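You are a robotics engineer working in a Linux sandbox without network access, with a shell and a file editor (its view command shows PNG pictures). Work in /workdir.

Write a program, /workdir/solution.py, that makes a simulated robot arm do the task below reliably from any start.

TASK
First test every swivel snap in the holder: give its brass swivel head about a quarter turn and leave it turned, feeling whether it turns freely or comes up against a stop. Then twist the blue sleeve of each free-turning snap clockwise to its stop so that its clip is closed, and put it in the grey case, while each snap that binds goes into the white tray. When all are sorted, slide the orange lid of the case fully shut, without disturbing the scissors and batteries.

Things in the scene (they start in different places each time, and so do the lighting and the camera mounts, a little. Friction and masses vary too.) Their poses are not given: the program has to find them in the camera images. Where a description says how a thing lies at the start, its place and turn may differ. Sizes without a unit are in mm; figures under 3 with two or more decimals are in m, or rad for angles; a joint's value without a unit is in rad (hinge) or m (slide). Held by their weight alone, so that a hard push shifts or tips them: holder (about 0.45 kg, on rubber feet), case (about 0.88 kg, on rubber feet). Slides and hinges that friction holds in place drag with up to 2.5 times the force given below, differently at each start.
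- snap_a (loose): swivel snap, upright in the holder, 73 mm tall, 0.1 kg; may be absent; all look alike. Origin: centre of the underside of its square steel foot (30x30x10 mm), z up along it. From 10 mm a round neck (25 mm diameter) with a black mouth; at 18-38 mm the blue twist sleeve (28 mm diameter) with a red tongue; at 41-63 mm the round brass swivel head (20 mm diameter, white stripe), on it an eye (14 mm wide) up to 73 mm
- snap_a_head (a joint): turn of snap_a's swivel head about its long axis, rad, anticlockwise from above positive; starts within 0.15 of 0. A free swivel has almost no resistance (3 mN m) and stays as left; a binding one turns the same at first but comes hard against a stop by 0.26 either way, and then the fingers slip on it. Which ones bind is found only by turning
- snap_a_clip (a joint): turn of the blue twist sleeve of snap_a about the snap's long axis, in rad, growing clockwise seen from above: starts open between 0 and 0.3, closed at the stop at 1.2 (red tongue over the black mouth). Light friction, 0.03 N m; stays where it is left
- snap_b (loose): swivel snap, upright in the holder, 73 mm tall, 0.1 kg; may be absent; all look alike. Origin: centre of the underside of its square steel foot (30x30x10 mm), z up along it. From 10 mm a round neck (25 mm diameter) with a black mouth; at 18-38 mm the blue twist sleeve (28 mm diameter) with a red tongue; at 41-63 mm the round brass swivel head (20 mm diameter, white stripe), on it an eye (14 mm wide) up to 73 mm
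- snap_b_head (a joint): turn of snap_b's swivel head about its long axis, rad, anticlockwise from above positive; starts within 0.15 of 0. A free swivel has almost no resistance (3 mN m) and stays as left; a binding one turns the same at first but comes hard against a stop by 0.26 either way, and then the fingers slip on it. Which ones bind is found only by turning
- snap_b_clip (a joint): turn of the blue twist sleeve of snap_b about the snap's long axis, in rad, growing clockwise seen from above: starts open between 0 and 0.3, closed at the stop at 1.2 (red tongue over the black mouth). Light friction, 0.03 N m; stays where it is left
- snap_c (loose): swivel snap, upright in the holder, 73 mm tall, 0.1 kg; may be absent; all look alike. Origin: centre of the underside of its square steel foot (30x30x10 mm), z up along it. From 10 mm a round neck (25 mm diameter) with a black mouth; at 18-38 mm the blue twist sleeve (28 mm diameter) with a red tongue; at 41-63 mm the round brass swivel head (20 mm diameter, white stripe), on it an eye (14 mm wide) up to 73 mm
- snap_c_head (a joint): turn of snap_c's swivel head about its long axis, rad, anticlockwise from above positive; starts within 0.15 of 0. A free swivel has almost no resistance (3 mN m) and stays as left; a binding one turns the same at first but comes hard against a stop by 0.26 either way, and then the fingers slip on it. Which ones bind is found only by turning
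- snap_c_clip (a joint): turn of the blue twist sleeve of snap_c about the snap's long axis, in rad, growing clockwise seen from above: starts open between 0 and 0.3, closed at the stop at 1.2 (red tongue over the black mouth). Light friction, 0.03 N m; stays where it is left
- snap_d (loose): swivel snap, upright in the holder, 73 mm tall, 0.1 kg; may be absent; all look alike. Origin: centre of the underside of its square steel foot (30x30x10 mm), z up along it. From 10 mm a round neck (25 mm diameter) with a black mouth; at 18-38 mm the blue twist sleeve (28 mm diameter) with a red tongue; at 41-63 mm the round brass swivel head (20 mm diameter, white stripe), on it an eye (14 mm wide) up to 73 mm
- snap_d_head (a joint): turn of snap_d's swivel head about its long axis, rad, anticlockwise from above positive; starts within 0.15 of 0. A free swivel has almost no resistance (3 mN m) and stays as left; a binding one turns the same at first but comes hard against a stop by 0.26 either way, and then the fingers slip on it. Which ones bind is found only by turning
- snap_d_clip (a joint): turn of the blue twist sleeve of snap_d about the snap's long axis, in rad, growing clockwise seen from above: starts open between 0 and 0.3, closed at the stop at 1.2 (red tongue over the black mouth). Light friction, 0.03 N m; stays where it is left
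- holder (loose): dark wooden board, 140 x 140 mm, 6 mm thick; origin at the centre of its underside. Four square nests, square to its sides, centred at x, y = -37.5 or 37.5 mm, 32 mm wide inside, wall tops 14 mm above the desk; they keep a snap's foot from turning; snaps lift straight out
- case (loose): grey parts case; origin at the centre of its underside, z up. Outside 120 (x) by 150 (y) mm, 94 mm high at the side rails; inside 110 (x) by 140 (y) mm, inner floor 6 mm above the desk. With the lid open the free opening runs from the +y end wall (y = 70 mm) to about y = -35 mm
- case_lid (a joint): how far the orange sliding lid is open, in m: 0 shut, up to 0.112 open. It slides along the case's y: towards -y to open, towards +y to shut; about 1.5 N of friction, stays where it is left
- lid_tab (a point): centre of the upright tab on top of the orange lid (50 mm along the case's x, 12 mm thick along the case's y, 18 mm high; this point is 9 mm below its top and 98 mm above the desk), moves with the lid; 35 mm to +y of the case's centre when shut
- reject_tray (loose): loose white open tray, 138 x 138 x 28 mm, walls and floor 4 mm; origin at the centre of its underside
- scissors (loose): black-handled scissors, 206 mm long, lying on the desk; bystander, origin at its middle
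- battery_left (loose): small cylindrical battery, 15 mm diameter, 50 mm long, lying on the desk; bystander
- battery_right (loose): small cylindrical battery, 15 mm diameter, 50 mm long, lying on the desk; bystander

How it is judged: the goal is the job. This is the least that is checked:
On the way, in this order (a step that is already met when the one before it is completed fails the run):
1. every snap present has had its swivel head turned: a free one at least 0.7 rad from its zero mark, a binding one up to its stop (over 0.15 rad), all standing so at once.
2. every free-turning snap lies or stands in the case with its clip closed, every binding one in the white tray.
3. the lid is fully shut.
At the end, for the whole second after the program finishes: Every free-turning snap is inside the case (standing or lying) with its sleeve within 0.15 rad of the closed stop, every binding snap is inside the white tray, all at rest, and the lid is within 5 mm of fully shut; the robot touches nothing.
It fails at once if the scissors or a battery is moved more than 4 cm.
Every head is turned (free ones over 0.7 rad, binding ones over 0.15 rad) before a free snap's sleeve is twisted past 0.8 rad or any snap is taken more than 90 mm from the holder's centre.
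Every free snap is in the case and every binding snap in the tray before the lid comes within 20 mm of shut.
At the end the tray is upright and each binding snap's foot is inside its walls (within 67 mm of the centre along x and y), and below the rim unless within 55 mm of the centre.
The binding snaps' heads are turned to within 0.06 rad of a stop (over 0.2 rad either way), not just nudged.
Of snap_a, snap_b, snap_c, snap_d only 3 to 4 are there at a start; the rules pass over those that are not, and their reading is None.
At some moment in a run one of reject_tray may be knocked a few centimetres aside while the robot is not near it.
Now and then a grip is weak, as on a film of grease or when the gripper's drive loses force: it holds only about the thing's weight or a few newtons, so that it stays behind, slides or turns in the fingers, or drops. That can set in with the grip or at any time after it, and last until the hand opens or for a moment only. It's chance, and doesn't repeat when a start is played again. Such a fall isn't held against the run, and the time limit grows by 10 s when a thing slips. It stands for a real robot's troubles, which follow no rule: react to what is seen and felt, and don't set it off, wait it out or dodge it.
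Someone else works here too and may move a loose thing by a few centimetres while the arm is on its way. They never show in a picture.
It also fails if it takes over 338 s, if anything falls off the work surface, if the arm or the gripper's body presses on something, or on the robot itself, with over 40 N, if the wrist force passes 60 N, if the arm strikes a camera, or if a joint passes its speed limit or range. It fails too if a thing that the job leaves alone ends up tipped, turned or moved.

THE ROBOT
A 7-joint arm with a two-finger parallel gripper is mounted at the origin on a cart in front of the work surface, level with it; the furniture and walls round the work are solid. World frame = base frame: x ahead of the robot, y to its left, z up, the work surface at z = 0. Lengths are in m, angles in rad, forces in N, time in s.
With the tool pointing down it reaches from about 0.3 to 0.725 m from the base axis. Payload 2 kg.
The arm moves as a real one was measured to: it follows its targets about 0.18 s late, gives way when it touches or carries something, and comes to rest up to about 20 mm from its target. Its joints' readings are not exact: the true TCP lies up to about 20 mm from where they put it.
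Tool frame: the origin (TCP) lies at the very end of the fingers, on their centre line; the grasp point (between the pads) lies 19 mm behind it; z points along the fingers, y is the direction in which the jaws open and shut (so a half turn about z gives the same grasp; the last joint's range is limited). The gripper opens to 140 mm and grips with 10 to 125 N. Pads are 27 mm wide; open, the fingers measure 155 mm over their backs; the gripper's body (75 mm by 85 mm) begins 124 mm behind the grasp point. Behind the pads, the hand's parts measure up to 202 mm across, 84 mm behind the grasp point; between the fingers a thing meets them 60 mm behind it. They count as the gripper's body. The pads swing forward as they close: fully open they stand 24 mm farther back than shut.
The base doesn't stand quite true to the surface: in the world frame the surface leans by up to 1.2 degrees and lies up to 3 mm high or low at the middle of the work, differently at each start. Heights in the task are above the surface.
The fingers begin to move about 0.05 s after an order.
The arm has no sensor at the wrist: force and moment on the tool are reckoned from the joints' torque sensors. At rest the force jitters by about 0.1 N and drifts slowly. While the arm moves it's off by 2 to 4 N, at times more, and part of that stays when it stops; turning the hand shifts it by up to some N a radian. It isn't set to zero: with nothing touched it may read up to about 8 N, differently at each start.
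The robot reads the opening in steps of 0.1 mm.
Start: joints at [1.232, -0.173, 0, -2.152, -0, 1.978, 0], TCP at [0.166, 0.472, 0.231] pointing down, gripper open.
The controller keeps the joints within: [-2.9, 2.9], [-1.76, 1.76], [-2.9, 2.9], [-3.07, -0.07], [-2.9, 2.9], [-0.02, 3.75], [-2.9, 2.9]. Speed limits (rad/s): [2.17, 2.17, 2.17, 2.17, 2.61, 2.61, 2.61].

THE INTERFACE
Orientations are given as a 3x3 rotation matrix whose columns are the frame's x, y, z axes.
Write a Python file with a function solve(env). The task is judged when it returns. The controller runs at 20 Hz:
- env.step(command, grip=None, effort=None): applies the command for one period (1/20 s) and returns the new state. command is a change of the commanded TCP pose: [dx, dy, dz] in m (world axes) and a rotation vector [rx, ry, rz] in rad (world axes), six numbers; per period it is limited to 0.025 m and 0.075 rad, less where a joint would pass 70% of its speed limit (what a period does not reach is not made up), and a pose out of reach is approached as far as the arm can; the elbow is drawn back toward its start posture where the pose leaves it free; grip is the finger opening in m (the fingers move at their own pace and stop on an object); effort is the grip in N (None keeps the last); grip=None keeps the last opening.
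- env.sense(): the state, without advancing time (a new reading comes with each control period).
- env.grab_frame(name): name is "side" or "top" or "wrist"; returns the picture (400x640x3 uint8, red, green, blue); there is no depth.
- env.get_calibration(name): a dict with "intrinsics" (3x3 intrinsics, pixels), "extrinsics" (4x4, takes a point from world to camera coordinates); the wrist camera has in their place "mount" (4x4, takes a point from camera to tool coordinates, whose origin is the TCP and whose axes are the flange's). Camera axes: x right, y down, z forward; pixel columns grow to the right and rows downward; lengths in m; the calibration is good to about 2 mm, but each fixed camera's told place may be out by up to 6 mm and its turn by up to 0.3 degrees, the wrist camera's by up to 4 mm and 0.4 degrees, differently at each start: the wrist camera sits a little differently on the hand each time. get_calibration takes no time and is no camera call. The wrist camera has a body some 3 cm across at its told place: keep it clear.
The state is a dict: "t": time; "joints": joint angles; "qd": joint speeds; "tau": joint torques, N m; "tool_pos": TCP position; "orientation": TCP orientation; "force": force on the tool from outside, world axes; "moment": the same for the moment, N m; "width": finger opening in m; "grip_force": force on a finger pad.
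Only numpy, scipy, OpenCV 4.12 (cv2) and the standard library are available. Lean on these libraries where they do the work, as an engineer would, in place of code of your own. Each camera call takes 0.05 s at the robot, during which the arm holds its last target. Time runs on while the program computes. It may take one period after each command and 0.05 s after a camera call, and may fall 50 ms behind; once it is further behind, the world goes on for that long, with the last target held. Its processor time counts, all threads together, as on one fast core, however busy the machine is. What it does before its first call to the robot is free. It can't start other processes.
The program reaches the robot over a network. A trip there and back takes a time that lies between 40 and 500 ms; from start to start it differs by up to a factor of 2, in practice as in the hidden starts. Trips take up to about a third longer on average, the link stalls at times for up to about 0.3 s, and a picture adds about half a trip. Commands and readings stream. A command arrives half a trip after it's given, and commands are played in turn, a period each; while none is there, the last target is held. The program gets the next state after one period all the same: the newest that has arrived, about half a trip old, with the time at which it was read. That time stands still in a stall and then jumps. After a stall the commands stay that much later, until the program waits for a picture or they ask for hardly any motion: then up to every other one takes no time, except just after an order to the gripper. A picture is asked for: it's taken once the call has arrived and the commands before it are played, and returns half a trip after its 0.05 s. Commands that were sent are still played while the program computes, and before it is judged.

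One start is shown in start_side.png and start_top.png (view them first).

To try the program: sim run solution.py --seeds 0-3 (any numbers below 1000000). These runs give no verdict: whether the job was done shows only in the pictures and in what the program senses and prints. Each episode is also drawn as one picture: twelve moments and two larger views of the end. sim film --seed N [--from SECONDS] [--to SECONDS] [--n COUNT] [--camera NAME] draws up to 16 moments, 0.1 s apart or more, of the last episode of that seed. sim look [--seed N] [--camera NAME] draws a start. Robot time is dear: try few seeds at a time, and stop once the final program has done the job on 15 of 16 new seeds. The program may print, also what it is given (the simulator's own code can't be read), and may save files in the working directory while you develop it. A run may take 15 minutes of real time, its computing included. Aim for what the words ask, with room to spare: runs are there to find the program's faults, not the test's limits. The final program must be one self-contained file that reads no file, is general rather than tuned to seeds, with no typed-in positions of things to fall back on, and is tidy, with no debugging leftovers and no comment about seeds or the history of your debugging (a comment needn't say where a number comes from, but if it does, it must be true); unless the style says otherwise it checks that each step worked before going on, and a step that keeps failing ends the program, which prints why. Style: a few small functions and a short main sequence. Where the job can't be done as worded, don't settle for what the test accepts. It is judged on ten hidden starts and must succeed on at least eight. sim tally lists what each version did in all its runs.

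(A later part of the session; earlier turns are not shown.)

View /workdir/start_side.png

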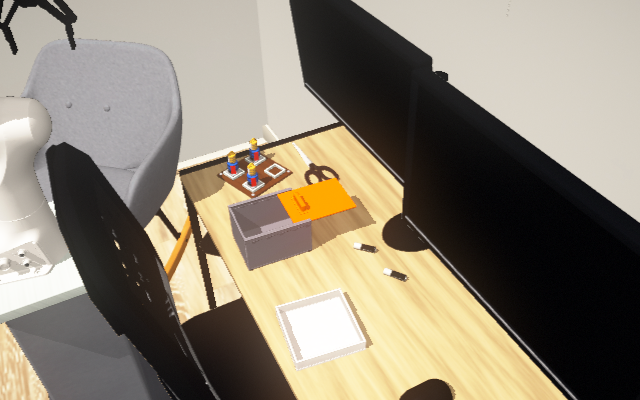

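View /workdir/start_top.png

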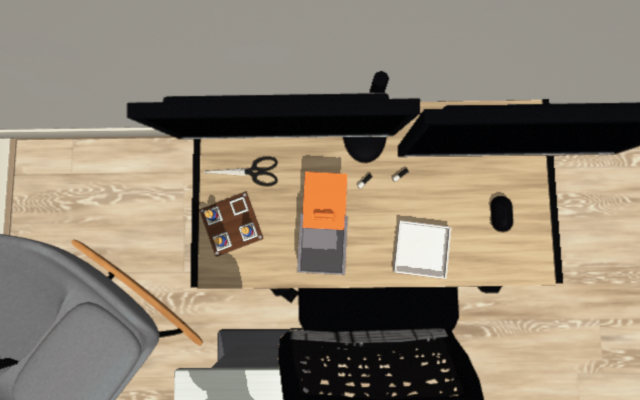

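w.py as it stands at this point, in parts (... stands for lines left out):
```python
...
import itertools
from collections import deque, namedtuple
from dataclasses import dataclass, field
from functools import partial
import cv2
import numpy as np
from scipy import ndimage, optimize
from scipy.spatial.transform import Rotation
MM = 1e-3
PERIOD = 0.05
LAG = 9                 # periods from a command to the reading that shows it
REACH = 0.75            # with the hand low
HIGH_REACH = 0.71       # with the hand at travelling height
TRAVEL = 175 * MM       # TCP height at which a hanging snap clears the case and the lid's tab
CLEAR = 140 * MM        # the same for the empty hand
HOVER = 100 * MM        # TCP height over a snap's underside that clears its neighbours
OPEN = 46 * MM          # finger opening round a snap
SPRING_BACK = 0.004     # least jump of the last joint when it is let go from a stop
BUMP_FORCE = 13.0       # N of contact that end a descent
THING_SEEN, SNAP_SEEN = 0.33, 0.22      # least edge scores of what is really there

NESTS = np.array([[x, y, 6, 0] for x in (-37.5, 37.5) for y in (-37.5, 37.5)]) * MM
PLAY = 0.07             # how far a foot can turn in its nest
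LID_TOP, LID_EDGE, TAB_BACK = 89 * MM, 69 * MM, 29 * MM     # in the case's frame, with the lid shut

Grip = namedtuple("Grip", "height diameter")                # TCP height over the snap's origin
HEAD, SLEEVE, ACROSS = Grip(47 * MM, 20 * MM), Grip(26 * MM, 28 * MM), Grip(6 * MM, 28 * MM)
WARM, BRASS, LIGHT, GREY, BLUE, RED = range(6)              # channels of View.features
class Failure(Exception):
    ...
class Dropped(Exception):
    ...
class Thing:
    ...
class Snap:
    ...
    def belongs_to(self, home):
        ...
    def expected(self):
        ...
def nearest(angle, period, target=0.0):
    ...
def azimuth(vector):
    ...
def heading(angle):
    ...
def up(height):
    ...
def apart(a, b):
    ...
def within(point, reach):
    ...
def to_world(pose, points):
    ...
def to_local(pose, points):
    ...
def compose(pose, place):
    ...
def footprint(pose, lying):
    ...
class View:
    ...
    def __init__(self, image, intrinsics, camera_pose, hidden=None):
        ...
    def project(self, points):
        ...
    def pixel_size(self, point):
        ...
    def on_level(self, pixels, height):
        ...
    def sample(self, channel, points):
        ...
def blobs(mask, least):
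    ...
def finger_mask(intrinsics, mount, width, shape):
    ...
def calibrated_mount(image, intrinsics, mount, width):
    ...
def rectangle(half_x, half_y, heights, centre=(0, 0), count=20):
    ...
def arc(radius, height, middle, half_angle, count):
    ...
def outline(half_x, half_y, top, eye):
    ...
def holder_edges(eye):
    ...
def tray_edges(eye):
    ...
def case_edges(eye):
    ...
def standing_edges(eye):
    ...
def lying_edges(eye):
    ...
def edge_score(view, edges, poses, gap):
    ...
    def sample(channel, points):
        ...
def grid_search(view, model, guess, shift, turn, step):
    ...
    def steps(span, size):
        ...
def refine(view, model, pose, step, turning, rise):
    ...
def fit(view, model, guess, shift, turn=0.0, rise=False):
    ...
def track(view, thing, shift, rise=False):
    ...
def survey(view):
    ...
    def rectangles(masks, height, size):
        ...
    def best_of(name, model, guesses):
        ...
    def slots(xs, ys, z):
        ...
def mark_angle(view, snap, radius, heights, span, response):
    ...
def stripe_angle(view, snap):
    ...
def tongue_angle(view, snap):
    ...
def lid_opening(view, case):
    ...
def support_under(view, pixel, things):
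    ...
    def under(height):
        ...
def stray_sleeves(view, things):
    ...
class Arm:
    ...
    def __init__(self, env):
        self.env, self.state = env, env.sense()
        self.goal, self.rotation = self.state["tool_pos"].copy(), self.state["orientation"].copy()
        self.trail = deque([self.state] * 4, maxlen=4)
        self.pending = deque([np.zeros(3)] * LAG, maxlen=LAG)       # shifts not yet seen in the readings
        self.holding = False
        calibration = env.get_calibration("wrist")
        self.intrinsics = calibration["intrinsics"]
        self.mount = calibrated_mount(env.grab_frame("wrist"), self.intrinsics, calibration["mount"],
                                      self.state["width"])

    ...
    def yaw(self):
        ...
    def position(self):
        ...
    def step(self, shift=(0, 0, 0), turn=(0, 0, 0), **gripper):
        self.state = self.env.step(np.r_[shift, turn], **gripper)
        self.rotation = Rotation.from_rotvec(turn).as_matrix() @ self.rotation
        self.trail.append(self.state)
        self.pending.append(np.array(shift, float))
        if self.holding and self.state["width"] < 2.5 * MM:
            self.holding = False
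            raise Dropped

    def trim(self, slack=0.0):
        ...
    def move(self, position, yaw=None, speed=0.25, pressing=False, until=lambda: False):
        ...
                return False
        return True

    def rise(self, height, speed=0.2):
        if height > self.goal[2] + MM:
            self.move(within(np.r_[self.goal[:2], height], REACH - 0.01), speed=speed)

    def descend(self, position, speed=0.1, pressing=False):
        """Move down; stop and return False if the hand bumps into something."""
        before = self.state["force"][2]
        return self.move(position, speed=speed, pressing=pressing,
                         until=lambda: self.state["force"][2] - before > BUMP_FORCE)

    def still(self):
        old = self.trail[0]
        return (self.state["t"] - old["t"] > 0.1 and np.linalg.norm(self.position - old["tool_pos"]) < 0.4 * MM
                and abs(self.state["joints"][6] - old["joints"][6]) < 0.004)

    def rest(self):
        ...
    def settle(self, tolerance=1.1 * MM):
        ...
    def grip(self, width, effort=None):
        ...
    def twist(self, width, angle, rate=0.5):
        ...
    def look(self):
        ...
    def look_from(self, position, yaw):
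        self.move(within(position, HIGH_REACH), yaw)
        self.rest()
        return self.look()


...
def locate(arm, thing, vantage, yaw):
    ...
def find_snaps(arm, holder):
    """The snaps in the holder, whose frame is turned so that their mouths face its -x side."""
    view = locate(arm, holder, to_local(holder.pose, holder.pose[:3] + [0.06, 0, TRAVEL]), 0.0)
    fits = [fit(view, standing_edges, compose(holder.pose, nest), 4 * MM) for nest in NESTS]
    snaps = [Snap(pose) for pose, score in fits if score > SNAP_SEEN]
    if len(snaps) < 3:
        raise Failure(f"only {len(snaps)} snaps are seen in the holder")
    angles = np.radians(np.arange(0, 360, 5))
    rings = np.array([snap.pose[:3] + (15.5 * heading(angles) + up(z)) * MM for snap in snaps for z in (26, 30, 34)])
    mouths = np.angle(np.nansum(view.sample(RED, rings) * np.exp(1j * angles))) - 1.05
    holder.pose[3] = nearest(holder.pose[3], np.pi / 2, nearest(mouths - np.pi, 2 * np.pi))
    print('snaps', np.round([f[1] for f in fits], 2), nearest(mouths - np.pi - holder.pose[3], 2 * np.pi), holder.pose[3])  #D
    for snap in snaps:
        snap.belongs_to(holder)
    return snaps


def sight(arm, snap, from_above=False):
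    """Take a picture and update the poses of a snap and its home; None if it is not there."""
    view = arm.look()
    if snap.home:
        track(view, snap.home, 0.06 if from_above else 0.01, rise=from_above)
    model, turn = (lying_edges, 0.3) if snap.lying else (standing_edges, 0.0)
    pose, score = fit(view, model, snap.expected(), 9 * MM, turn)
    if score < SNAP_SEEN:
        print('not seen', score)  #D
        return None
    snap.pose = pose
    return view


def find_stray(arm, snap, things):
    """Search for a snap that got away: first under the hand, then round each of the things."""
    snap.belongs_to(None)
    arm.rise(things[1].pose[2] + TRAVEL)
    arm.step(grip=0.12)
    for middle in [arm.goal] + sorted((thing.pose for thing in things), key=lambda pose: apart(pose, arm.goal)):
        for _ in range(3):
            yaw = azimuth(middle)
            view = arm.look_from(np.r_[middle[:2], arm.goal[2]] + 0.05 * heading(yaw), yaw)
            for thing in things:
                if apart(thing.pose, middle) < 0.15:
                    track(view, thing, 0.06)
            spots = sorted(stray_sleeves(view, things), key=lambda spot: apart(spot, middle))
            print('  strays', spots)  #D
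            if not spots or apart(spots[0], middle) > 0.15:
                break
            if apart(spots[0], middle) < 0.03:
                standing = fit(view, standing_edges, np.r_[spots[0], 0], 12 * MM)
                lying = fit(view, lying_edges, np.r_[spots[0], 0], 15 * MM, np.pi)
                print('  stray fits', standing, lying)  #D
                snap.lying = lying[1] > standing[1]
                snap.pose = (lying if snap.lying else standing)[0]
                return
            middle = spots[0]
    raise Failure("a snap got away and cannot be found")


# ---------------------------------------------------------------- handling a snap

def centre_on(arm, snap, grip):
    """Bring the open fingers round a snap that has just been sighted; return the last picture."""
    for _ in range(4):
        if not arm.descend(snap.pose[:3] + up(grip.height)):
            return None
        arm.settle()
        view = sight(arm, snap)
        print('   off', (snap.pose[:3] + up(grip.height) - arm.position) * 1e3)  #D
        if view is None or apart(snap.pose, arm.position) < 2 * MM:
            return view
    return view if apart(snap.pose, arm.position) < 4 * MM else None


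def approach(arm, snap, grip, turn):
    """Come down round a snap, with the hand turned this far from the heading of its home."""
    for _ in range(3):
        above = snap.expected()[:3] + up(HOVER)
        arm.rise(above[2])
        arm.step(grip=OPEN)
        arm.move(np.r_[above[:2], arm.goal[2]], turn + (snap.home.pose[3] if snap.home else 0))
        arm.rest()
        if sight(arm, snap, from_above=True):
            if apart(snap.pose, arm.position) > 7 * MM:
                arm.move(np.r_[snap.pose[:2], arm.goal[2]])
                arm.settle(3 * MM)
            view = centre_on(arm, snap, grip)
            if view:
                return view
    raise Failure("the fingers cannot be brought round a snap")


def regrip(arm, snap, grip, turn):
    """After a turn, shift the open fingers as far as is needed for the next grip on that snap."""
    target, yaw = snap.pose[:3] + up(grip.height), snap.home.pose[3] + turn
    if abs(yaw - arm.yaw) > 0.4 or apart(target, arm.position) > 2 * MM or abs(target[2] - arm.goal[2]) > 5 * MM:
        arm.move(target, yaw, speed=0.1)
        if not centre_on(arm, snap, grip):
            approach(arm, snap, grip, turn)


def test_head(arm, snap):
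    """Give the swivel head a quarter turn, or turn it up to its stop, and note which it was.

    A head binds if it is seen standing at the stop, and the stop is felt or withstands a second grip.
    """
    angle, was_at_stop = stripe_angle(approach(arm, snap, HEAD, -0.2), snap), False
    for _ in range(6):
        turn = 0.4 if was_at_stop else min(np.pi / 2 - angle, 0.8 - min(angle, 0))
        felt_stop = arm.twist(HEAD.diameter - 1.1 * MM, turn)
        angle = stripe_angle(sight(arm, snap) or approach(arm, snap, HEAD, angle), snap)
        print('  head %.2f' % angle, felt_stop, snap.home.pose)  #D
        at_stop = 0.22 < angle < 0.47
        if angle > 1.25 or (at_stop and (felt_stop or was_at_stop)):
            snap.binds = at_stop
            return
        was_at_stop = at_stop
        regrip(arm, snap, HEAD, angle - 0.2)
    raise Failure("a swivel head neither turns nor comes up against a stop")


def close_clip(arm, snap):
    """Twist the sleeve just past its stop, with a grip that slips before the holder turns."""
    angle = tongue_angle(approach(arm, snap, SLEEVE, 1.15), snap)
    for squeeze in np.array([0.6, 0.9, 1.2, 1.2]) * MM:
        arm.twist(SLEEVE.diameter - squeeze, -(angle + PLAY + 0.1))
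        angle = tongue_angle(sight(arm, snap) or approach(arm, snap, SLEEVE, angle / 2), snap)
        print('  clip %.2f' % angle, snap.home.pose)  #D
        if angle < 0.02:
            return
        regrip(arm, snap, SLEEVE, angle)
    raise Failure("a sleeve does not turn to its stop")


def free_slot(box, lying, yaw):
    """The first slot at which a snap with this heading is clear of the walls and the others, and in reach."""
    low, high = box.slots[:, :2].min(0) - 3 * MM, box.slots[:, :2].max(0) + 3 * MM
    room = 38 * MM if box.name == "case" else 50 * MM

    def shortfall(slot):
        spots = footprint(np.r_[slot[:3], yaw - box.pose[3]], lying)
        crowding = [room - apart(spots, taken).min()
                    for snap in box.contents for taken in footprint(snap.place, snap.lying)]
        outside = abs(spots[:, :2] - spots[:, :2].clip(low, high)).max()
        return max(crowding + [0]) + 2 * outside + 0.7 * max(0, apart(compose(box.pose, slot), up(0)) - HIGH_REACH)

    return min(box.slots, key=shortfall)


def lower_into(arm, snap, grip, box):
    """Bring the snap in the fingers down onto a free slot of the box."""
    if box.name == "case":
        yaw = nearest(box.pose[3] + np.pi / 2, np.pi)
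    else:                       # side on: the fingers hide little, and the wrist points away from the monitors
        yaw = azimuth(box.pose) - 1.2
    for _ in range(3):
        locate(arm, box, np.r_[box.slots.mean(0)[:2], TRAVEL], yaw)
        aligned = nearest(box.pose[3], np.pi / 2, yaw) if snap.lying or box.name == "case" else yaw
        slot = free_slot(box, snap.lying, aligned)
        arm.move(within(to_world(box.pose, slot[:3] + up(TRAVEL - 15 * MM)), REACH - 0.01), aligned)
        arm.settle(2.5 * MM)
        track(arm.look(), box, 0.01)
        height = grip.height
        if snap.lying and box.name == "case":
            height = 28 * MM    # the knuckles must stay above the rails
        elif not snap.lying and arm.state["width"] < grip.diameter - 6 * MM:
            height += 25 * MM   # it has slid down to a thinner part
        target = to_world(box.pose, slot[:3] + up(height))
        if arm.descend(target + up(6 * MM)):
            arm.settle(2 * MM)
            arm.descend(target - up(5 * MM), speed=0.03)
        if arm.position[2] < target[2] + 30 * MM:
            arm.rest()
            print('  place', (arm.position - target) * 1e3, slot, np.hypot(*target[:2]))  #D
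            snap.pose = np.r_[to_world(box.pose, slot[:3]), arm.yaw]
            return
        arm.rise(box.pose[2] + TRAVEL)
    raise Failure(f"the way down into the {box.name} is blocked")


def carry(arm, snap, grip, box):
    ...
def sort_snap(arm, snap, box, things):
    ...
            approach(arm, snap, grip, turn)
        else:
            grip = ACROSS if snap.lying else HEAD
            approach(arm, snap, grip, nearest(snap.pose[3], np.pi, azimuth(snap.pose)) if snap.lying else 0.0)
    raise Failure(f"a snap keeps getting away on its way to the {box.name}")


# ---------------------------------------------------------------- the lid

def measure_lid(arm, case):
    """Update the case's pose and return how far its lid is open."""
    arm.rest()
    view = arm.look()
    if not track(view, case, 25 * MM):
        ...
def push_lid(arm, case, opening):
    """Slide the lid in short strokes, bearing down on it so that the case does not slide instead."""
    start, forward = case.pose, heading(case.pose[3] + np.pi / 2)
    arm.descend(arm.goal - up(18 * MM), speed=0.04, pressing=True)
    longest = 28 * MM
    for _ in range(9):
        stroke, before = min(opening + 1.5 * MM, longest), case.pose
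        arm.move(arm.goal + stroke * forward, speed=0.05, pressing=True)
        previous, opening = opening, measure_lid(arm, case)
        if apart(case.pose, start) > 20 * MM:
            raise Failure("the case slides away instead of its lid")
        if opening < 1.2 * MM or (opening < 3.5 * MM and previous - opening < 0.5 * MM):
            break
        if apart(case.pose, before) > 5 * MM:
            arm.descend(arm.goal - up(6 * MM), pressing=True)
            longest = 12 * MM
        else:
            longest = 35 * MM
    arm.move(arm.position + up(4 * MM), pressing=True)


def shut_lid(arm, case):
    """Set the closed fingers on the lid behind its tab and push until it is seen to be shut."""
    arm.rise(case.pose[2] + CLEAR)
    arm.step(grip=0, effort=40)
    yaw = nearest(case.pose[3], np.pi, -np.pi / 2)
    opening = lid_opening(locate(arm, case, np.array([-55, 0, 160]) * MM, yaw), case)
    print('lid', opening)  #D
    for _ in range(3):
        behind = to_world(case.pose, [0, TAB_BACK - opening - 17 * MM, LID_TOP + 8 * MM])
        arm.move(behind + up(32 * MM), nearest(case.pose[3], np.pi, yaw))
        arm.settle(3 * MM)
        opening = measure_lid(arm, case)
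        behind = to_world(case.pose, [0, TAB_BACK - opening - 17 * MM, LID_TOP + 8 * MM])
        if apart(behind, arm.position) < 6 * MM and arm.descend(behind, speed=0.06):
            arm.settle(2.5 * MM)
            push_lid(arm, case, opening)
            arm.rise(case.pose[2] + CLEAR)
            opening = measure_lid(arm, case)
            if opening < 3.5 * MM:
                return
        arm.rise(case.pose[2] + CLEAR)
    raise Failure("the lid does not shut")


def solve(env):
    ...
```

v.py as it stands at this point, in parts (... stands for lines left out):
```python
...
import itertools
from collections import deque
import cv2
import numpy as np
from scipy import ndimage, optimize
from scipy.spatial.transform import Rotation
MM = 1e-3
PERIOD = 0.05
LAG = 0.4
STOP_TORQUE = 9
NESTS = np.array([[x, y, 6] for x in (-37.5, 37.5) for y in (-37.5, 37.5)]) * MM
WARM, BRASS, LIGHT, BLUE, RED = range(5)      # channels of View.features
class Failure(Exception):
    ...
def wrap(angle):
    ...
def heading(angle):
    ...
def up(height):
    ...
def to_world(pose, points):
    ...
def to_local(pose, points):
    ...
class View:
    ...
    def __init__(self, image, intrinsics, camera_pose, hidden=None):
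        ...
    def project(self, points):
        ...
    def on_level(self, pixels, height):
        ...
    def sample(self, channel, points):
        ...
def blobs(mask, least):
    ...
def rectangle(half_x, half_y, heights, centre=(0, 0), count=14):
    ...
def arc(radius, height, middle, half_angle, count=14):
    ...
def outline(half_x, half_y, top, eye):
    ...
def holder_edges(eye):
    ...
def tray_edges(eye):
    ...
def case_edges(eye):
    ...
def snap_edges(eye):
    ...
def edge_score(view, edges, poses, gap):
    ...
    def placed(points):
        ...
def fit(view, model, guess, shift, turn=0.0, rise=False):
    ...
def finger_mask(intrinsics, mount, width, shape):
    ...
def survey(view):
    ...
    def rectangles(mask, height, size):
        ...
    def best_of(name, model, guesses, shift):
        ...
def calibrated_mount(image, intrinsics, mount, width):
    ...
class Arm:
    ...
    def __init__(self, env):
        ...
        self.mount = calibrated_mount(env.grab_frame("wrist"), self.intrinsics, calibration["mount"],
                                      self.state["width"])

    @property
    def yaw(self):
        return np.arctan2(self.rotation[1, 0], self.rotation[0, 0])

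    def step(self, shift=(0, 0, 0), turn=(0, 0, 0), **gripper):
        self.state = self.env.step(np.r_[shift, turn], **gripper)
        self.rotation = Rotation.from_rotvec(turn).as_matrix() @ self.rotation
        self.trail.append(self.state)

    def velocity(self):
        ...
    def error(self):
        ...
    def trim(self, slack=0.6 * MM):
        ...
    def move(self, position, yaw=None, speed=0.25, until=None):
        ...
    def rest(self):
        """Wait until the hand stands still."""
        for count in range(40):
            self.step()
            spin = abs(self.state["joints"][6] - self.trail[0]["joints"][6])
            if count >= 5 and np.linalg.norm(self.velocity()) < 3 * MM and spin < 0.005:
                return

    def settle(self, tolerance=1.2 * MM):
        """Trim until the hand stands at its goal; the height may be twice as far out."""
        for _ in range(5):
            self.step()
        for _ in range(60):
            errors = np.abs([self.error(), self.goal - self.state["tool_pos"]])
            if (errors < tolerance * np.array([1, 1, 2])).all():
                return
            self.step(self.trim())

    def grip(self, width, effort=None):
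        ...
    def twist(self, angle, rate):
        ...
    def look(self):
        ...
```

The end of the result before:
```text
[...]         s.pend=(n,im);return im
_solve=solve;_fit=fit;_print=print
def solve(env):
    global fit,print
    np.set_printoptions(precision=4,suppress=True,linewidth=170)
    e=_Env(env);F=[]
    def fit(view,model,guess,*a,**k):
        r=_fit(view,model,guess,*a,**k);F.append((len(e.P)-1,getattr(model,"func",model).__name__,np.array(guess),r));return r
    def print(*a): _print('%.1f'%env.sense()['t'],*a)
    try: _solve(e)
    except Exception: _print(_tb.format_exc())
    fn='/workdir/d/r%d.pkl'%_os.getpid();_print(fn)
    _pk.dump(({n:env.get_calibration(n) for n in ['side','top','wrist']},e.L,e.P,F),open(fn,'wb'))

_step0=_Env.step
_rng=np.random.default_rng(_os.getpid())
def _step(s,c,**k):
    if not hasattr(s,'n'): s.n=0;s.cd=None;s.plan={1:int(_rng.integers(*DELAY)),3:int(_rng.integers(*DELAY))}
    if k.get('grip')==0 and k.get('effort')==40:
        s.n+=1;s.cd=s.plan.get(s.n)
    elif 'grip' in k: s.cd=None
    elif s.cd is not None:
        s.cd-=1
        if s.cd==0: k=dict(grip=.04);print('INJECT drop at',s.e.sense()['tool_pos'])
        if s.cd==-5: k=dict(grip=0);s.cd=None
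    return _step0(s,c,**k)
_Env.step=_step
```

```bash
cd /workdir; cat > wk.py <<'E'
import pickle,glob,os,numpy as np,sys
for f in sorted(glob.glob('d/r*.pkl'),key=os.path.getmtime)[-int(sys.argv[1]):]:
    c,L,P,F=pickle.load(open(f,'rb'))
    out=[];seg=None
    for s,cm,k in L:
        if k.get('grip')==0 and k.get('effort')==40: seg=[];out.append(seg)
        elif k.get('grip') not in (None,0): seg=None
        if seg is not None: seg.append((s['t'],s['width'],s['grip_force']))
    f0=L[0][0]['force']
    print(f,'T %.0f Fmax %.0f'%(L[-1][0]['t'],max(np.linalg.norm(s['force']-f0) for s,_,_ in L)),end=' ')
    for seg in out:
        a=np.array(seg)[25:]
        if len(a) and a[0,1]>.003: print('| t%.0f w%.1f-%.1f g%.0f-%.0f'%(a[0,0],a[:,1].min()*1e3,a[:,1].max()*1e3,a[:,2].min(),a[:,2].max()),end=' ')
    print()
E
python3 wk.py 30; sim tally; du -sh d
```

```text
d/r1426.pkl T 65 Fmax 8 
d/r1427.pkl T 69 Fmax 8 
d/r1560.pkl T 61 Fmax 8 
d/r1684.pkl T 171 Fmax 10 | t62 w25.2-25.2 g40-40 | t103 w17.2-17.2 g41-41 | t139 w17.2-17.3 g42-42 
d/r1685.pkl T 185 Fmax 10 | t65 w25.2-25.2 g40-40 | t103 w17.2-17.2 g42-42 | t132 w17.3-17.3 g41-41 
d/r1855.pkl T 139 Fmax 12 | t56 w25.2-25.2 g39-40 | t90 w17.2-17.2 g41-41 | t120 w17.3-17.3 g41-41 
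d/r1857.pkl T 148 Fmax 10 | t63 w25.2-25.2 g40-40 | t95 w17.2-17.2 g41-41 | t126 w17.3-17.3 g41-41 
d/r1854.pkl T 148 Fmax 15 | t56 w25.3-25.3 g39-40 | t83 w25.3-25.3 g39-40 | t118 w17.5-17.5 g41-41 
d/r1858.pkl T 158 Fmax 11 | t61 w25.2-25.2 g39-40 | t98 w17.2-17.2 g41-41 | t127 w17.3-17.3 g41-42 
d/r2020.pkl T 0 Fmax 0 
d/r2021.pkl T 89 Fmax 8 | t63 w25.3-25.3 g39-40 
d/r2019.pkl T 146 Fmax 14 | t56 w25.2-25.2 g39-40 | t90 w17.3-17.3 g40-41 | t118 w17.3-17.3 g41-41 
d/r2051.pkl T 193 Fmax 11 | t67 w25.3-25.3 g39-40 | t93 w25.6-25.6 g40-40 | t127 w17.0-17.0 g40-41 | t164 w17.3-17.3 g40-40 
d/r2023.pkl T 198 Fmax 14 | t81 w25.3-25.3 g40-40 | t106 w25.2-25.2 g39-40 | t140 w17.3-17.3 g41-41 | t168 w17.3-17.3 g41-41 
d/r2062.pkl T 162 Fmax 16 | t61 w25.2-25.2 g39-40 | t99 w17.2-17.2 g41-41 | t132 w17.3-17.3 g41-41 
d/r2762.pkl T 84 Fmax 56 | t56 w25.2-25.2 g39-40 
d/r2760.pkl T 167 Fmax 40 | t68 w25.3-25.3 g40-40 | t94 w25.2-25.2 g41-41 | t122 w25.2-25.2 g39-39 | t143 w23.2-23.5 g39-51 
d/r2764.pkl T 179 Fmax 33 | t67 w25.2-25.2 g40-40 | t88 w25.9-26.0 g39-39 | t117 w25.2-25.2 g39-39 | t131 w30.2-30.5 g39-58 
version 1, p0.py: 2 runs, on seeds 0-1; peak wrist force 0 N, highest fall 0 mm, largest shift of a thing to be left alone 0 mm
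version 2, p1.py: 1 runs, on seeds 0; peak wrist force 2 N, highest fall 0 mm, largest shift of a thing to be left alone 0 mm
version 3, p2.py: 2 runs, on seeds 4-5; peak wrist force 2 N, highest fall 0 mm, largest shift of a thing to be left alone 0 mm
version 4, dev.py: 2 runs, on seeds 5-6; peak wrist force 6 N, highest fall 0 mm, largest shift of a thing to be left alone 18 mm
version 5, dev.py: 1 runs, on seeds 6; peak wrist force 2 N, highest fall 0 mm, largest shift of a thing to be left alone 0 mm
version 6, dev.py: 2 runs, on seeds 5-6; peak wrist force 8 N, highest fall 4 mm, largest shift of a thing to be left alone 4 mm
version 7, dev.py: 4 runs, on seeds 4-7; peak wrist force 8 N, highest fall 2 mm, largest shift of a thing to be left alone 0 mm
version 8, dev.py: 6 runs, on seeds 8-13; peak wrist force 9 N, highest fall 3 mm, largest shift of a thing to be left alone 0 mm
version 9, dev.py: 4 runs, on seeds 9-12; peak wrist force 60 N, highest fall 114 mm, largest shift of a thing to be left alone 27 mm
The program as it stands hasn't run.
668M	d
```

```bash
cd /workdir; cp w.py w_old.py; ls -t d/r*.pkl | tail -n +8 | xargs rm; cat > ed.py <<'E'
s=open('w.py').read()
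def rep(a,b,n=1):
    global s
    assert s.count(a)==n,(a,s.count(a))
    s=s.replace(a,b)
def between(a,b,new):
    global s
    i=s.index(a);j=s.index(b,i);s=s[:i]+new+s[j:]
rep('''THING_SEEN, SNAP_SEEN = 0.33, 0.22      # least edge scores of what is really there''',
'''THING_SEEN, STANDING_SEEN, LYING_SEEN = 0.33, 0.22, 0.12    # least edge scores of what is really there''')
rep("if score > SNAP_SEEN]","if score > STANDING_SEEN]")
rep('''    model, turn = (lying_edges, 0.3) if snap.lying else (standing_edges, 0.0)
''','''    model, turn, least = (lying_edges, 0.3, LYING_SEEN) if snap.lying else (standing_edges, 0.0, STANDING_SEEN)
''')
rep("if score < SNAP_SEEN:","if score < least:")
rep('''        self.holding = False
        calibration''','''        self.holding = False
        self.tare()
        calibration''')
rep('''    def step(self, shift''','''    @property
    def load(self):
        """The upward force on the hand since it was tared."""
        return self.state["force"][2] - self.unloaded[2]

    def tare(self):
        self.unloaded = self.state["force"]

    def step(self, shift''')
between("    def descend(","    def still(",'''    def descend(self, position, speed=0.1, tolerance=None):
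        """Move down, and settle if a tolerance is given; after a bump, ease off and return False."""
        if self.move(position, speed=speed, until=lambda: self.load > BUMP_FORCE):
            if tolerance:
                self.settle(tolerance)
            if self.load < BUMP_FORCE:
                return True
        print('   bump %.0f' % self.load, self.position)  #D
        for _ in range(6):
            self.step(up(np.clip(self.load, 0, 15) * MM))
            self.rest()
            if self.load < 4:
                break
        self.goal = self.position.copy()
        return False

''')
between("    def settle(","    def grip(",'''    def settle(self, tolerance):
        """Trim until the hand stands at its goal or bumps; the height may be twice as far out."""
        before = self.state["force"]
        for count in range(70):
            self.step(self.trim() * ([1, 1, 1] if count >= LAG else [1, 1, 0]))
            there = (abs(self.goal - self.position) < tolerance * np.array([1, 1, 2])).all()
            bumped = max(self.load, np.linalg.norm(self.state["force"] - before)) > BUMP_FORCE
            if bumped or (count >= 5 and there and self.still()):
                return

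''')
between("def find_stray(","# ---------------------------------------------------------------- handling",'''def find_stray(arm, snap, things):
    """Search for a snap that got away: first where it was last, then at and between the things."""
    snap.belongs_to(None)
    arm.rise(things[1].pose[2] + TRAVEL)
    arm.step(grip=0.12)
    places = [(a.pose + b.pose) / 2 for a, b in itertools.combinations_with_replacement(things, 2)]
    for middle in [snap.pose] + sorted(places, key=partial(apart, snap.pose)):
        for _ in range(3):
            yaw = azimuth(middle)
            view = arm.look_from(np.r_[middle[:2], arm.goal[2]] + 0.05 * heading(yaw), yaw)
            for thing in things:
                if thing.contents or apart(thing.pose, middle) < 0.15:
                    track(view, thing, 0.06 if apart(thing.pose, middle) < 0.15 else 0.012)
            spots = sorted(stray_sleeves(view, things), key=partial(apart, middle))
            print('  strays', spots)  #D
            if not spots or apart(spots[0], middle) > 0.15:
                break
            if apart(spots[0], middle) < 0.03:
                standing = fit(view, standing_edges, np.r_[spots[0], 0], 12 * MM)
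                lying = fit(view, lying_edges, np.r_[spots[0], 0], 15 * MM, np.pi)
                print('  stray fits', standing, lying)  #D
                snap.lying = standing[1] < max(lying[1], STANDING_SEEN)
                snap.pose = (lying if snap.lying else standing)[0]
                return
            middle = spots[0]
    raise Failure("a snap got away and cannot be found")


''')
between("def centre_on(","def regrip(",'''def centre_on(arm, snap, grip):
    """Bring the open fingers round a snap that has just been sighted; return the last picture."""
    for _ in range(4):
        if not arm.descend(snap.pose[:3] + up(grip.height), tolerance=1.1 * MM):
            return None
        view = sight(arm, snap)
        print('   off', (snap.pose[:3] + up(grip.height) - arm.position) * 1e3)  #D
        if view is None or apart(snap.pose, arm.position) < 2 * MM:
            return view
    return view if apart(snap.pose, arm.position) < 4 * MM else None


def hover_over(arm, snap, yaw):
    """Bring the open hand above a snap; return whether it is seen there."""
    above = snap.expected()[:3] + up(HOVER)
    arm.rise(above[2])
    arm.step(grip=OPEN)
    arm.move(np.r_[above[:2], arm.goal[2]], yaw)
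    arm.rest()
    arm.tare()
    if not sight(arm, snap, from_above=True):
        return False
    if apart(snap.pose, arm.position) > (3 if snap.lying else 7) * MM:
        arm.move(np.r_[snap.pose[:2], arm.goal[2]])
        arm.settle(3 * MM)
    return True


def approach(arm, snap, grip, turn):
    """Come down round a snap in the holder, with the hand turned this far from the holder's heading."""
    for _ in range(3):
        view = hover_over(arm, snap, snap.home.pose[3] + turn) and centre_on(arm, snap, grip)
        if view:
            return view
    raise Failure("the fingers cannot be brought round a snap")


def clear_of_case(case, position, yaw):
    """Whether the open hand can come down here without touching the case's walls or its lid."""
    half_span = (36 if position[2] > case.pose[2] + 25 * MM else 48) * MM      # the knuckles are wider
    hand = rectangle(15, half_span / MM, 0)[0]
    x, y, _ = to_local(case.pose, to_world(np.r_[position, yaw], hand)).T / MM
    return (position[2] > case.pose[2] + LID_TOP or ((abs(x) > 60) | (y > 75) | (y < -185)).all()
            or ((abs(x) < 53) & (y > -35) & (y < 70)).all())


def approach_stray(arm, snap, case):
    """Come down round a snap outside the nests, as far as whatever it lies on allows; return the grip."""
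    grip = ACROSS if snap.lying else HEAD
    for _ in range(3):
        yaws = [snap.pose[3]] if snap.lying else case.pose[3] + np.array([0, np.pi / 2])
        yaws = [yaw for yaw in yaws if clear_of_case(case, snap.pose[:3] + up(grip.height), yaw)]
        if not yaws:
            raise Failure("a fallen snap lies too close to a wall of the case to be picked up")
        if hover_over(arm, snap, nearest(yaws[0], np.pi, azimuth(snap.pose))):
            arm.descend(snap.pose[:3] + up(grip.height + 35 * MM), speed=0.06, tolerance=1.5 * MM)
            if sight(arm, snap):
                arm.move(np.r_[snap.pose[:2], arm.goal[2]])
                arm.descend(snap.pose[:3] + up(grip.height), speed=0.04, tolerance=2 * MM)
                print('   stray off', (snap.pose[:3] + up(grip.height) - arm.position) * 1e3)  #D
                if arm.position[2] < snap.pose[2] + grip.height + 25 * MM:
                    return grip
    raise Failure("the fingers cannot be brought round a fallen snap")


''')
between("def free_slot(","# ---------------------------------------------------------------- the lid",'''def free_slots(box, lying, yaw):
    """The slots, led by those where a snap with this heading is clear of walls and others, and in reach."""
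    low, high = box.slots[:, :2].min(0) - 3 * MM, box.slots[:, :2].max(0) + 3 * MM
    room = 38 * MM if box.name == "case" else 50 * MM

    def shortfall(slot):
        spots = footprint(np.r_[slot[:3], yaw - box.pose[3]], lying)
        crowding = [room - apart(spots, taken).min()
                    for snap in box.contents for taken in footprint(snap.place, snap.lying)]
        outside = abs(spots[:, :2] - spots[:, :2].clip(low, high)).max()
        return max(crowding + [0]) + 2 * outside + 0.7 * max(0, apart(compose(box.pose, slot), up(0)) - HIGH_REACH)

    return sorted(box.slots, key=shortfall)


def lower_into(arm, snap, grip, box):
    """Bring the snap in the fingers down onto a free slot of the box."""
    if box.name == "case":
        yaw = nearest(box.pose[3] + np.pi / 2, np.pi)
    else:                       # side on: the fingers hide little, and the wrist points away from the monitors
        yaw = azimuth(box.pose) - 1.2
    for attempt in range(3):
        locate(arm, box, np.r_[box.slots.mean(0)[:2], TRAVEL], yaw)
        aligned = nearest(box.pose[3], np.pi / 2, yaw) if snap.lying or box.name == "case" else yaw
        slot = free_slots(box, snap.lying, aligned)[attempt]
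        arm.tare()
        arm.move(within(to_world(box.pose, slot[:3] + up(TRAVEL - 15 * MM)), REACH - 0.01), aligned)
        arm.settle(2.5 * MM)
        track(arm.look(), box, 0.01)
        knuckles_above_rails = 28 * MM if box.name == "case" else 0
        target = to_world(box.pose, slot[:3] + up(max(grip.height, knuckles_above_rails)))
        hangs_low = snap.lying or arm.state["width"] < grip.diameter - 6 * MM      # slid to a thinner part
        if arm.descend(target + up(6 * MM), 0.05 if hangs_low else 0.1, tolerance=2 * MM):
            arm.descend(target - up(5 * MM), speed=0.03)
        if arm.position[2] < target[2] + (50 if hangs_low else 18) * MM:
            arm.rest()
            print('  place', (arm.position - target) * 1e3, slot, np.hypot(*target[:2]))  #D
            snap.pose = np.r_[to_world(box.pose, slot[:3]), arm.yaw]
            return
        arm.rise(box.pose[2] + TRAVEL)
    raise Failure(f"the way down into the {box.name} is blocked")


def carry(arm, snap, grip, box):
    """Grip the snap between the fingers and set it down in the box; return whether it stands there."""
    if not -7 * MM < arm.grip(0, 40) - grip.diameter < 0:
        print('  bad width', arm.state["width"])  #D
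        arm.grip(OPEN)
        return False
    snap.belongs_to(None)
    arm.holding = True
    try:
        arm.rise(arm.goal[2] + 12 * MM, speed=0.03)
        arm.rise(box.pose[2] + TRAVEL)
        lower_into(arm, snap, grip, box)
    except Dropped:
        print("A snap slipped out of the fingers.")
        snap.pose = np.r_[arm.trail[0]["tool_pos"], 0]
        return False
    arm.holding = False
    arm.grip(grip.diameter + 9 * MM)
    arm.rise(box.pose[2] + CLEAR, speed=0.15)
    arm.rest()
    snap.belongs_to(box)
    if snap.lying or not sight(arm, snap):
        return False
    slot = snap.place  #D
    snap.belongs_to(box)
    print('  stands', (snap.place - slot)[:2] * 1e3)  #D
    return True


def lies_in(snap, box):
    inside = abs(to_local(box.pose, footprint(snap.pose, snap.lying))[:, :2]) < box.inside
    return inside.all() and snap.pose[2] < box.pose[2] + 20 * MM


def sort_snap(arm, snap, box, things):
    """Take a snap from the holder to its box, and fetch it again if it gets away."""
    holder, case, _ = things
    nest = snap.place
    if snap.binds:
        nest_grip, turn = SLEEVE, 1.05      # leaves the head at its stop; the tongue is between the pads
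        approach(arm, snap, nest_grip, turn)
    else:
        nest_grip, turn = HEAD, 0.0         # keeps the wide part of the hand above the case
        close_clip(arm, snap)
        regrip(arm, snap, nest_grip, turn)
    grip = nest_grip
    for _ in range(4):
        if carry(arm, snap, grip, box):
            return
        find_stray(arm, snap, things)
        if lies_in(snap, box):
            snap.belongs_to(box)
            return
        if not snap.lying and apart(snap.pose, compose(holder.pose, nest)) < 5 * MM:
            grip = nest_grip
            snap.belongs_to(holder)
            approach(arm, snap, grip, turn)
        else:
            grip = approach_stray(arm, snap, case)
    raise Failure(f"a snap keeps getting away on its way to the {box.name}")


''')
rep('''    arm.descend(arm.goal - up(18 * MM), speed=0.04, pressing=True)
''','''    arm.press(18 * MM)
''')
rep("arm.descend(arm.goal - up(6 * MM), pressing=True)","arm.press(6 * MM)")
rep('''    def still(self):''','''    def press(self, depth):
        """Lower the target by this much against what the fingers stand on."""
        if self.load < BUMP_FORCE:
            self.move(self.goal - up(depth), speed=0.04, pressing=True, until=lambda: self.load > BUMP_FORCE)

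    def still(self):''')
rep('''        if apart(behind, arm.position) < 6 * MM and arm.descend(behind, speed=0.06):
            arm.settle(2.5 * MM)
''','''        arm.tare()
        if apart(behind, arm.position) < 6 * MM and arm.descend(behind, speed=0.06, tolerance=2.5 * MM):
''')
rep('''        arm.move(within(position, HIGH_REACH), yaw)
        self.rest()''','',0)
rep('''        self.move(within(position, HIGH_REACH), yaw)
        self.rest()
''','''        self.move(within(position, HIGH_REACH), yaw)
        self.rest()
        self.tare()
''')
rep('''        arm.tare()
        arm.move(within(to_world(box.pose''','''        arm.move(within(to_world(box.pose''')
open('w.py','w').write(s)
E
python3 ed.py && (cat w.py devwrap.py inject.py; echo 'DELAY=(14,40)') > dev.py && sim run dev.py --seeds 9-12 > o.txt; grep -v 'off \[\|twist\|head \|survey\|mount\|  lid' o.txt | cut -c1-220
```

```text
seed 9: ran (191.77 s, 3.86 s of it while the program computed)
  peaks (forces smoothed over 0.04 s; joint_speed as a share of its limit): {'wrist_N': 13.28, 'joint_speed': 0.55}; upsets: ['case was moved 22 mm at 10.8 s', 'reject_tray knocked at 43.0 s']
  printed:
    6.5   track holder [ 0.518  -0.0563 -0.0014  1.3877] 0.60 moved 0.016
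    6.5 snaps [0.5  0.49 0.51 0.41] 0.2309889613130398 -0.1831188875030363
    8.6   track holder [ 0.5176 -0.0573 -0.0033 -0.1835] 0.60 moved 0.001
    25.7   track holder [ 0.5178 -0.0548 -0.0016 -0.1762] 0.53 moved 0.002
    35.6   track holder [ 0.5175 -0.0542 -0.0006 -0.1797] 0.55 moved 0.002
    51.2   track holder [ 0.5183 -0.0536  0.     -0.1768] 0.53 moved 0.001
    60.9   track holder [ 0.5175 -0.0544 -0.0022 -0.1784] 0.51 moved 0.002
    66.8 INJECT drop at [ 0.4742 -0.0808  0.0303]
    73.6   track tray [ 0.4603 -0.5168  0.0117  0.6003] 0.92 moved 0.069
    75.5   track tray [ 0.4597 -0.5174  0.0086  0.5947] 0.96 moved 0.001
    81.0   place [ 0.0006 -0.0881 -1.3893] [0.03  0.03  0.004 0.   ] 0.6668579545160823
    83.3   stands [3.0259 2.148 ]
    87.8   track holder [ 0.5183 -0.0554  0.0007 -0.1765] 0.60 moved 0.004
    99.3   track tray [ 0.46   -0.5174  0.0088  0.6006] 0.88 moved 0.001
    105.8   place [ 0.2532 -0.2613 -2.963 ] [-0.03   0.03   0.004  0.   ] 0.6587902331376403
    108.2   stands [-2.6579 -1.0607]
    112.9   track holder [ 0.5176 -0.0569 -0.0038 -0.1817] 0.57 moved 0.005
    123.9   clip -0.02 [ 0.5166 -0.0525 -0.0038 -0.1771]
    127.6 INJECT drop at [ 0.5476 -0.0946  0.0497]
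    130.8   track case [ 0.4875 -0.2743  0.0081  1.5696] 0.74 moved 0.037
    132.8   track case [ 0.4858 -0.2763  0.007   1.5618] 0.65 moved 0.003
    138.6    bump 13 [ 0.4528 -0.2578  0.0713]
    139.9   place [ 3.8811 -1.1484 12.0041] [0.02  0.038 0.006 0.   ] 0.5163085450658921
    141.9   stands [ -7.0082 -10.8407]
    144.7   track holder [ 0.518  -0.056  -0.0014 -0.1807] 0.62 moved 0.003
    155.0   clip 0.01 [ 0.5169 -0.0522 -0.0014 -0.1774]
    162.6   track case [ 0.4865 -0.276   0.0072  1.5645] 0.56 moved 0.007
    171.1   place [ 0.0483  0.0545 -5.6332] [-0.02  -0.005  0.006  0.   ] 0.5736922513660204
    173.4   stands [-3.4496  1.2624]
    176.6   track case [ 0.4867 -0.2752  0.0054  1.5675] 0.79 moved 0.000
    176.6 lid 0.11125000000000002
    179.6   track case [ 0.4859 -0.2728  0.0054  1.5658] 0.52 moved 0.003
    183.1   track case [ 0.4847 -0.2718  0.0054  1.5716] 0.46 moved 0.002
    185.0   track case [ 0.4859 -0.2711  0.0054  1.558 ] 0.53 moved 0.001
    186.8   track case [ 0.4862 -0.2717  0.0054  1.564 ] 0.69 moved 0.001
    188.4   track case [ 0.4868 -0.272   0.0054  1.5724] 0.76 moved 0.001
    190.3   track case [ 0.4873 -0.2737  0.0054  1.569 ] 0.80 moved 0.002
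    190.3 Done: 2 in the case, 2 in the tray, lid shut.
    /workdir/d/r2967.pkl
seed 10: ran (159.86 s, 3.72 s of it while the program computed)
  peaks (forces smoothed over 0.04 s; joint_speed as a share of its limit): {'wrist_N': 6.86, 'joint_speed': 0.55}; upsets: ['reject_tray knocked at 51.6 s']
  printed:
    6.9   track holder [ 0.48   -0.0855  0.0027  1.0965] 0.75 moved 0.020
    6.9 snaps [ 0.65 -0.    0.54  0.53] -0.07251311355630463 -0.47426519854621585
    9.1   track holder [ 0.4788 -0.0869  0.001  -0.4741] 0.72 moved 0.002
    25.2   track holder [ 0.4791 -0.0826  0.0031 -0.4697] 0.72 moved 0.002
    39.0   track holder [ 0.48   -0.0825  0.0044 -0.4677] 0.66 moved 0.002
    48.6   track holder [ 0.48   -0.0819  0.0048 -0.4696] 0.72 moved 0.002
    55.4 INJECT drop at [ 0.463  -0.0283  0.0372]
    56.0 A snap slipped out of the fingers.
    58.2   track holder [ 0.4803 -0.0844  0.0048 -0.4731] 0.72 moved 0.005
    58.2   strays [array([ 0.4621, -0.033 ,  0.0108])]
    58.5   stray fits (array([ 0.4623, -0.0323,  0.0108,  0.    ]), np.float64(0.6213906478881835)) (array([ 0.4715, -0.0398,  0.0108, -0.7513]), np.float64(0.19110742211341858))
    60.6   track holder [ 0.4809 -0.0846  0.0043 -0.4721] 0.74 moved 0.001
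    73.2   track tray [ 0.5463 -0.4543  0.0031  2.9399] 0.91 moved 0.052
    74.8   track tray [ 0.5464 -0.4546  0.0044  2.9337] 0.91 moved 0.000
    80.3   place [-0.0392 -0.1364 -2.9533] [0.03  0.03  0.004 0.   ] 0.698983353287881
    82.8   stands [0.8177 1.8712]
    87.1   track holder [ 0.4792 -0.0845  0.0007 -0.4732] 0.69 moved 0.005
    97.0   clip -0.03 [ 0.4778 -0.081   0.0007 -0.4653]
    100.6 INJECT drop at [ 0.4941 -0.1318  0.0539]
    104.4   track case [ 0.4827 -0.2892  0.0107  1.5858] 0.72 moved 0.018
    110.7   place [ 0.3041 -0.0495 -2.854 ] [0.02  0.038 0.006 0.   ] 0.5198777178255305
    112.9   stands [-3.466   0.9085]
    115.6   track holder [ 0.48   -0.0841  0.0027 -0.4734] 0.75 moved 0.003
    125.3   clip -0.03 [ 0.4782 -0.0811  0.0027 -0.47  ]
    133.2   track case [ 0.4825 -0.2901  0.0098  1.5853] 0.72 moved 0.002
    138.9   place [-0.0528  0.078  -2.0605] [ 0.02  -0.005  0.006  0.   ] 0.5568317057365264
    141.1   stands [-2.2738  3.1154]
    144.2   track case [ 0.4816 -0.2894  0.0071  1.5836] 0.74 moved 0.002
    144.2 lid 0.10650000000000001
    147.1   track case [ 0.4806 -0.2871  0.0071  1.5851] 0.55 moved 0.003
    150.8   track case [ 0.4798 -0.2856  0.0071  1.5918] 0.47 moved 0.002
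    152.9   track case [ 0.4811 -0.285   0.0071  1.5781] 0.53 moved 0.001
    154.9   track case [ 0.4815 -0.2852  0.0071  1.5861] 0.70 moved 0.000
    156.4   track case [ 0.4821 -0.2851  0.0071  1.5937] 0.73 moved 0.001
    158.4   track case [ 0.4819 -0.287   0.0071  1.5918] 0.74 moved 0.002
    158.4 Done: 2 in the case, 1 in the tray, lid shut.
    /workdir/d/r2968.pkl
seed 11: ran (207.8 s, 4.42 s of it while the program computed)
  peaks (forces smoothed over 0.04 s; joint_speed as a share of its limit): {'wrist_N': 15.26, 'joint_speed': 0.56}; upsets: ['reject_tray knocked at 28.2 s']
  printed:
    6.9   track holder [ 0.4726 -0.1044 -0.0065  1.3825] 0.70 moved 0.021
    6.9 snaps [0.56 0.42 0.55 0.5 ] 0.04104703592245418 -0.18827737626273766
    8.9   track holder [ 0.4725 -0.1056 -0.0072 -0.1872] 0.69 moved 0.001
    25.8   track holder [ 0.4719 -0.103  -0.0057 -0.1807] 0.59 moved 0.003
    40.8   track holder [ 0.4721 -0.1018 -0.0058 -0.1873] 0.64 moved 0.002
    50.0   track holder [ 0.4725 -0.1014 -0.0039 -0.1815] 0.59 moved 0.002
    59.6   track holder [ 0.4714 -0.1014 -0.0061 -0.1824] 0.68 moved 0.002
    67.5 INJECT drop at [ 0.5146 -0.0681  0.0298]
    73.5   track tray [ 0.4698 -0.4823  0.0022  2.9003] 0.99 moved 0.017
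    80.7    bump 14 [ 0.4326 -0.5074  0.0528]
    82.4   place [ 2.1285 -2.2425 21.3631] [0.03  0.03  0.004 0.   ] 0.6648214601449344
    84.7   stands [3.7701 1.8501]
    89.0   track holder [ 0.4717 -0.1021 -0.0043 -0.1823] 0.68 moved 0.003
    101.1   track tray [ 0.4706 -0.4818  0.0023  2.9053] 0.91 moved 0.001
    106.6   place [-0.0308 -0.0334 -1.0051] [ 0.03  -0.03   0.004  0.   ] 0.632727655635926
    109.0   stands [0.1045 2.0804]
    113.7   track holder [ 0.4707 -0.1035 -0.0078 -0.1856] 0.66 moved 0.005
    124.1   clip -0.04 [ 0.4707 -0.1004 -0.0078 -0.1773]
    128.3 INJECT drop at [ 0.4975 -0.1421  0.0586]
    129.0 A snap slipped out of the fingers.
    131.0   track holder [ 0.4719 -0.1051 -0.0078 -0.1852] 0.68 moved 0.004
    131.1   track case [ 0.4582 -0.2879  0.      1.6317] 0.35 moved 0.013
    131.1   strays [array([ 0.5428, -0.1447, -0.0018]), array([ 0.5389, -0.1645, -0.0018])]
    133.0   track holder [ 0.4715 -0.105  -0.0078 -0.1881] 0.69 moved 0.000
    133.0   strays [array([ 0.5422, -0.1447, -0.0018]), array([ 0.5384, -0.1645, -0.0018])]
    133.3   stray fits (array([ 0.5428, -0.1549, -0.0018,  0.    ]), np.float64(0.21303234100341797)) (array([ 0.5453, -0.1564, -0.0018, -0.2469]), np.float64(0.31498071551322937))
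    148.1   track case [ 0.4581 -0.2928  0.0025  1.6424] 0.67 moved 0.005
    156.0   place [-0.0246 -0.0747 -5.3141] [0.02  0.017 0.006 0.   ] 0.5178192715865624
    160.9   track case [ 0.4582 -0.2922  0.0025  1.6383] 0.79 moved 0.000
    160.9   strays [array([ 0.4229, -0.2845,  0.0085])]
    161.1   stray fits (array([ 0.4223, -0.2851,  0.0085,  0.    ]), np.float64(0.15993072509765624)) (array([ 0.4269, -0.2825,  0.0085,  0.6335]), np.float64(0.39594417810440063))
    164.2   track holder [ 0.4709 -0.1049 -0.0074 -0.1831] 0.67 moved 0.002
    174.4   clip -0.04 [ 0.4713 -0.1    -0.0074 -0.1964]
    181.6   track case [ 0.4583 -0.2929  0.002   1.641 ] 0.66 moved 0.001
    186.9   place [ 0.0995  0.1404 -3.7273] [-0.02  -0.005  0.006  0.   ] 0.559512808788164
    189.2   stands [-2.0546  2.98  ]
    192.3   track case [ 0.4572 -0.2933  0.0005  1.6422] 0.73 moved 0.002
    192.3 lid 0.11075000000000002
    195.3   track case [ 0.4577 -0.2902  0.0005  1.6365] 0.49 moved 0.003
    199.0   track case [ 0.4571 -0.2887  0.0005  1.6394] 0.48 moved 0.002
    200.8   track case [ 0.4571 -0.2886  0.0005  1.6402] 0.52 moved 0.000
    202.7   track case [ 0.457  -0.2884  0.0005  1.6419] 0.57 moved 0.000
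    204.3   track case [ 0.4574 -0.2885  0.0005  1.6499] 0.64 moved 0.000
    206.3   track case [ 0.4578 -0.2902  0.0005  1.6431] 0.70 moved 0.002
    206.3 Done: 2 in the case, 2 in the tray, lid shut.
    /workdir/d/r2970.pkl
seed 12: ran (203.65 s, 4.04 s of it while the program computed)
  peaks (forces smoothed over 0.04 s; joint_speed as a share of its limit): {'wrist_N': 8.81, 'joint_speed': 0.56}; upsets: ['reject_tray knocked at 10.5 s']
  printed:
    6.7   track holder [ 0.5034  0.0048 -0.0049  1.6239] 0.74 moved 0.020
    6.7 snaps [0.65 0.61 0.44 0.49] 0.15853280737217723 0.053072873431111445
    8.7   track holder [ 0.5031  0.004  -0.0067  0.0551] 0.72 moved 0.001
    20.3   track holder [ 0.5025  0.0066 -0.0062  0.0566] 0.62 moved 0.003
    33.0   track holder [ 0.5019  0.0081 -0.0035  0.0541] 0.67 moved 0.002
    50.7   track holder [ 0.5025  0.0083 -0.0022  0.0584] 0.60 moved 0.002
    66.1   track holder [ 0.502   0.0083 -0.0066  0.0565] 0.63 moved 0.002
    73.1 INJECT drop at [ 0.5408 -0.0212  0.0373]
    73.8 A snap slipped out of the fingers.
    76.2   track holder [ 0.5026  0.0043 -0.0066  0.0536] 0.71 moved 0.006
    76.2   strays [array([ 0.5402, -0.0303, -0.0006])]
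    76.5   stray fits (array([ 0.5397, -0.0287, -0.0006,  0.    ]), np.float64(0.427183723449707)) (array([ 0.5523, -0.0307, -0.0006, -0.1384]), np.float64(0.19401854276657104))
    79.0   track holder [ 0.5031  0.0054 -0.0071  0.0528] 0.66 moved 0.001
    91.4   track tray [ 0.5626 -0.4017  0.0062  0.3006] 0.81 moved 0.018
    97.1   place [ 0.1227 -0.1862 -1.8081] [0.03  0.03  0.004 0.   ] 0.6874577340271448
    99.8   stands [0.1636 0.754 ]
    104.5   track holder [ 0.5027  0.0067 -0.0048  0.0631] 0.62 moved 0.005
    109.7 INJECT drop at [ 0.4646 -0.028   0.0263]
    117.0   track tray [ 0.5626 -0.402   0.0064  0.3025] 0.79 moved 0.002
    122.5   place [-0.0638 -0.0249 -2.869 ] [-0.03   0.03   0.004  0.   ] 0.6496796310159398
    125.0   stands [-0.4878  0.5297]
    130.0   track holder [ 0.5031  0.0069 -0.0051  0.0538] 0.71 moved 0.005
    141.6   clip 0.00 [ 0.5007  0.01   -0.0051  0.0519]
    149.2   track case [ 0.4726 -0.2189  0.005   1.6546] 0.63 moved 0.021
    155.2   place [-0.1883  0.1057 -5.7931] [0.02  0.038 0.006 0.   ] 0.47946385343076725
    157.7   stands [-6.2061  2.6964]
    160.3   track holder [ 0.5033  0.0081 -0.0017  0.0588] 0.73 moved 0.002
    169.9   clip -0.00 [ 0.5009  0.0112 -0.0017  0.0638]
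    177.6   track case [ 0.4725 -0.2193  0.0042  1.6616] 0.62 moved 0.003
    183.0   place [ 0.0121 -0.0282 -2.9349] [ 0.02  -0.005  0.006  0.   ] 0.5160807882708287
    185.3   stands [-3.9991  0.1789]
    188.3   track case [ 0.472  -0.2183  0.0024  1.6612] 0.73 moved 0.002
    188.3 lid 0.10700000000000001
    191.0   track case [ 0.4712 -0.2156  0.0024  1.6612] 0.53 moved 0.003
    194.7   track case [ 0.4707 -0.2144  0.0024  1.6662] 0.48 moved 0.001
    196.6   track case [ 0.4713 -0.2138  0.0024  1.6569] 0.55 moved 0.001
    198.6   track case [ 0.4718 -0.214   0.0024  1.6592] 0.64 moved 0.001
    200.2   track case [ 0.4724 -0.2139  0.0024  1.6709] 0.72 moved 0.001
    202.2   track case [ 0.4726 -0.2161  0.0024  1.6635] 0.79 moved 0.002
    202.2 Done: 2 in the case, 2 in the tray, lid shut.
    /workdir/d/r2971.pkl
seed 9 drawn, picture: /workdir/pics/film_28_9.png
seed 10 drawn, picture: /workdir/pics/film_28_10.png
seed 11 drawn, picture: /workdir/pics/film_28_11.png
seed 12 drawn, picture: /workdir/pics/film_28_12.png
4 run
```

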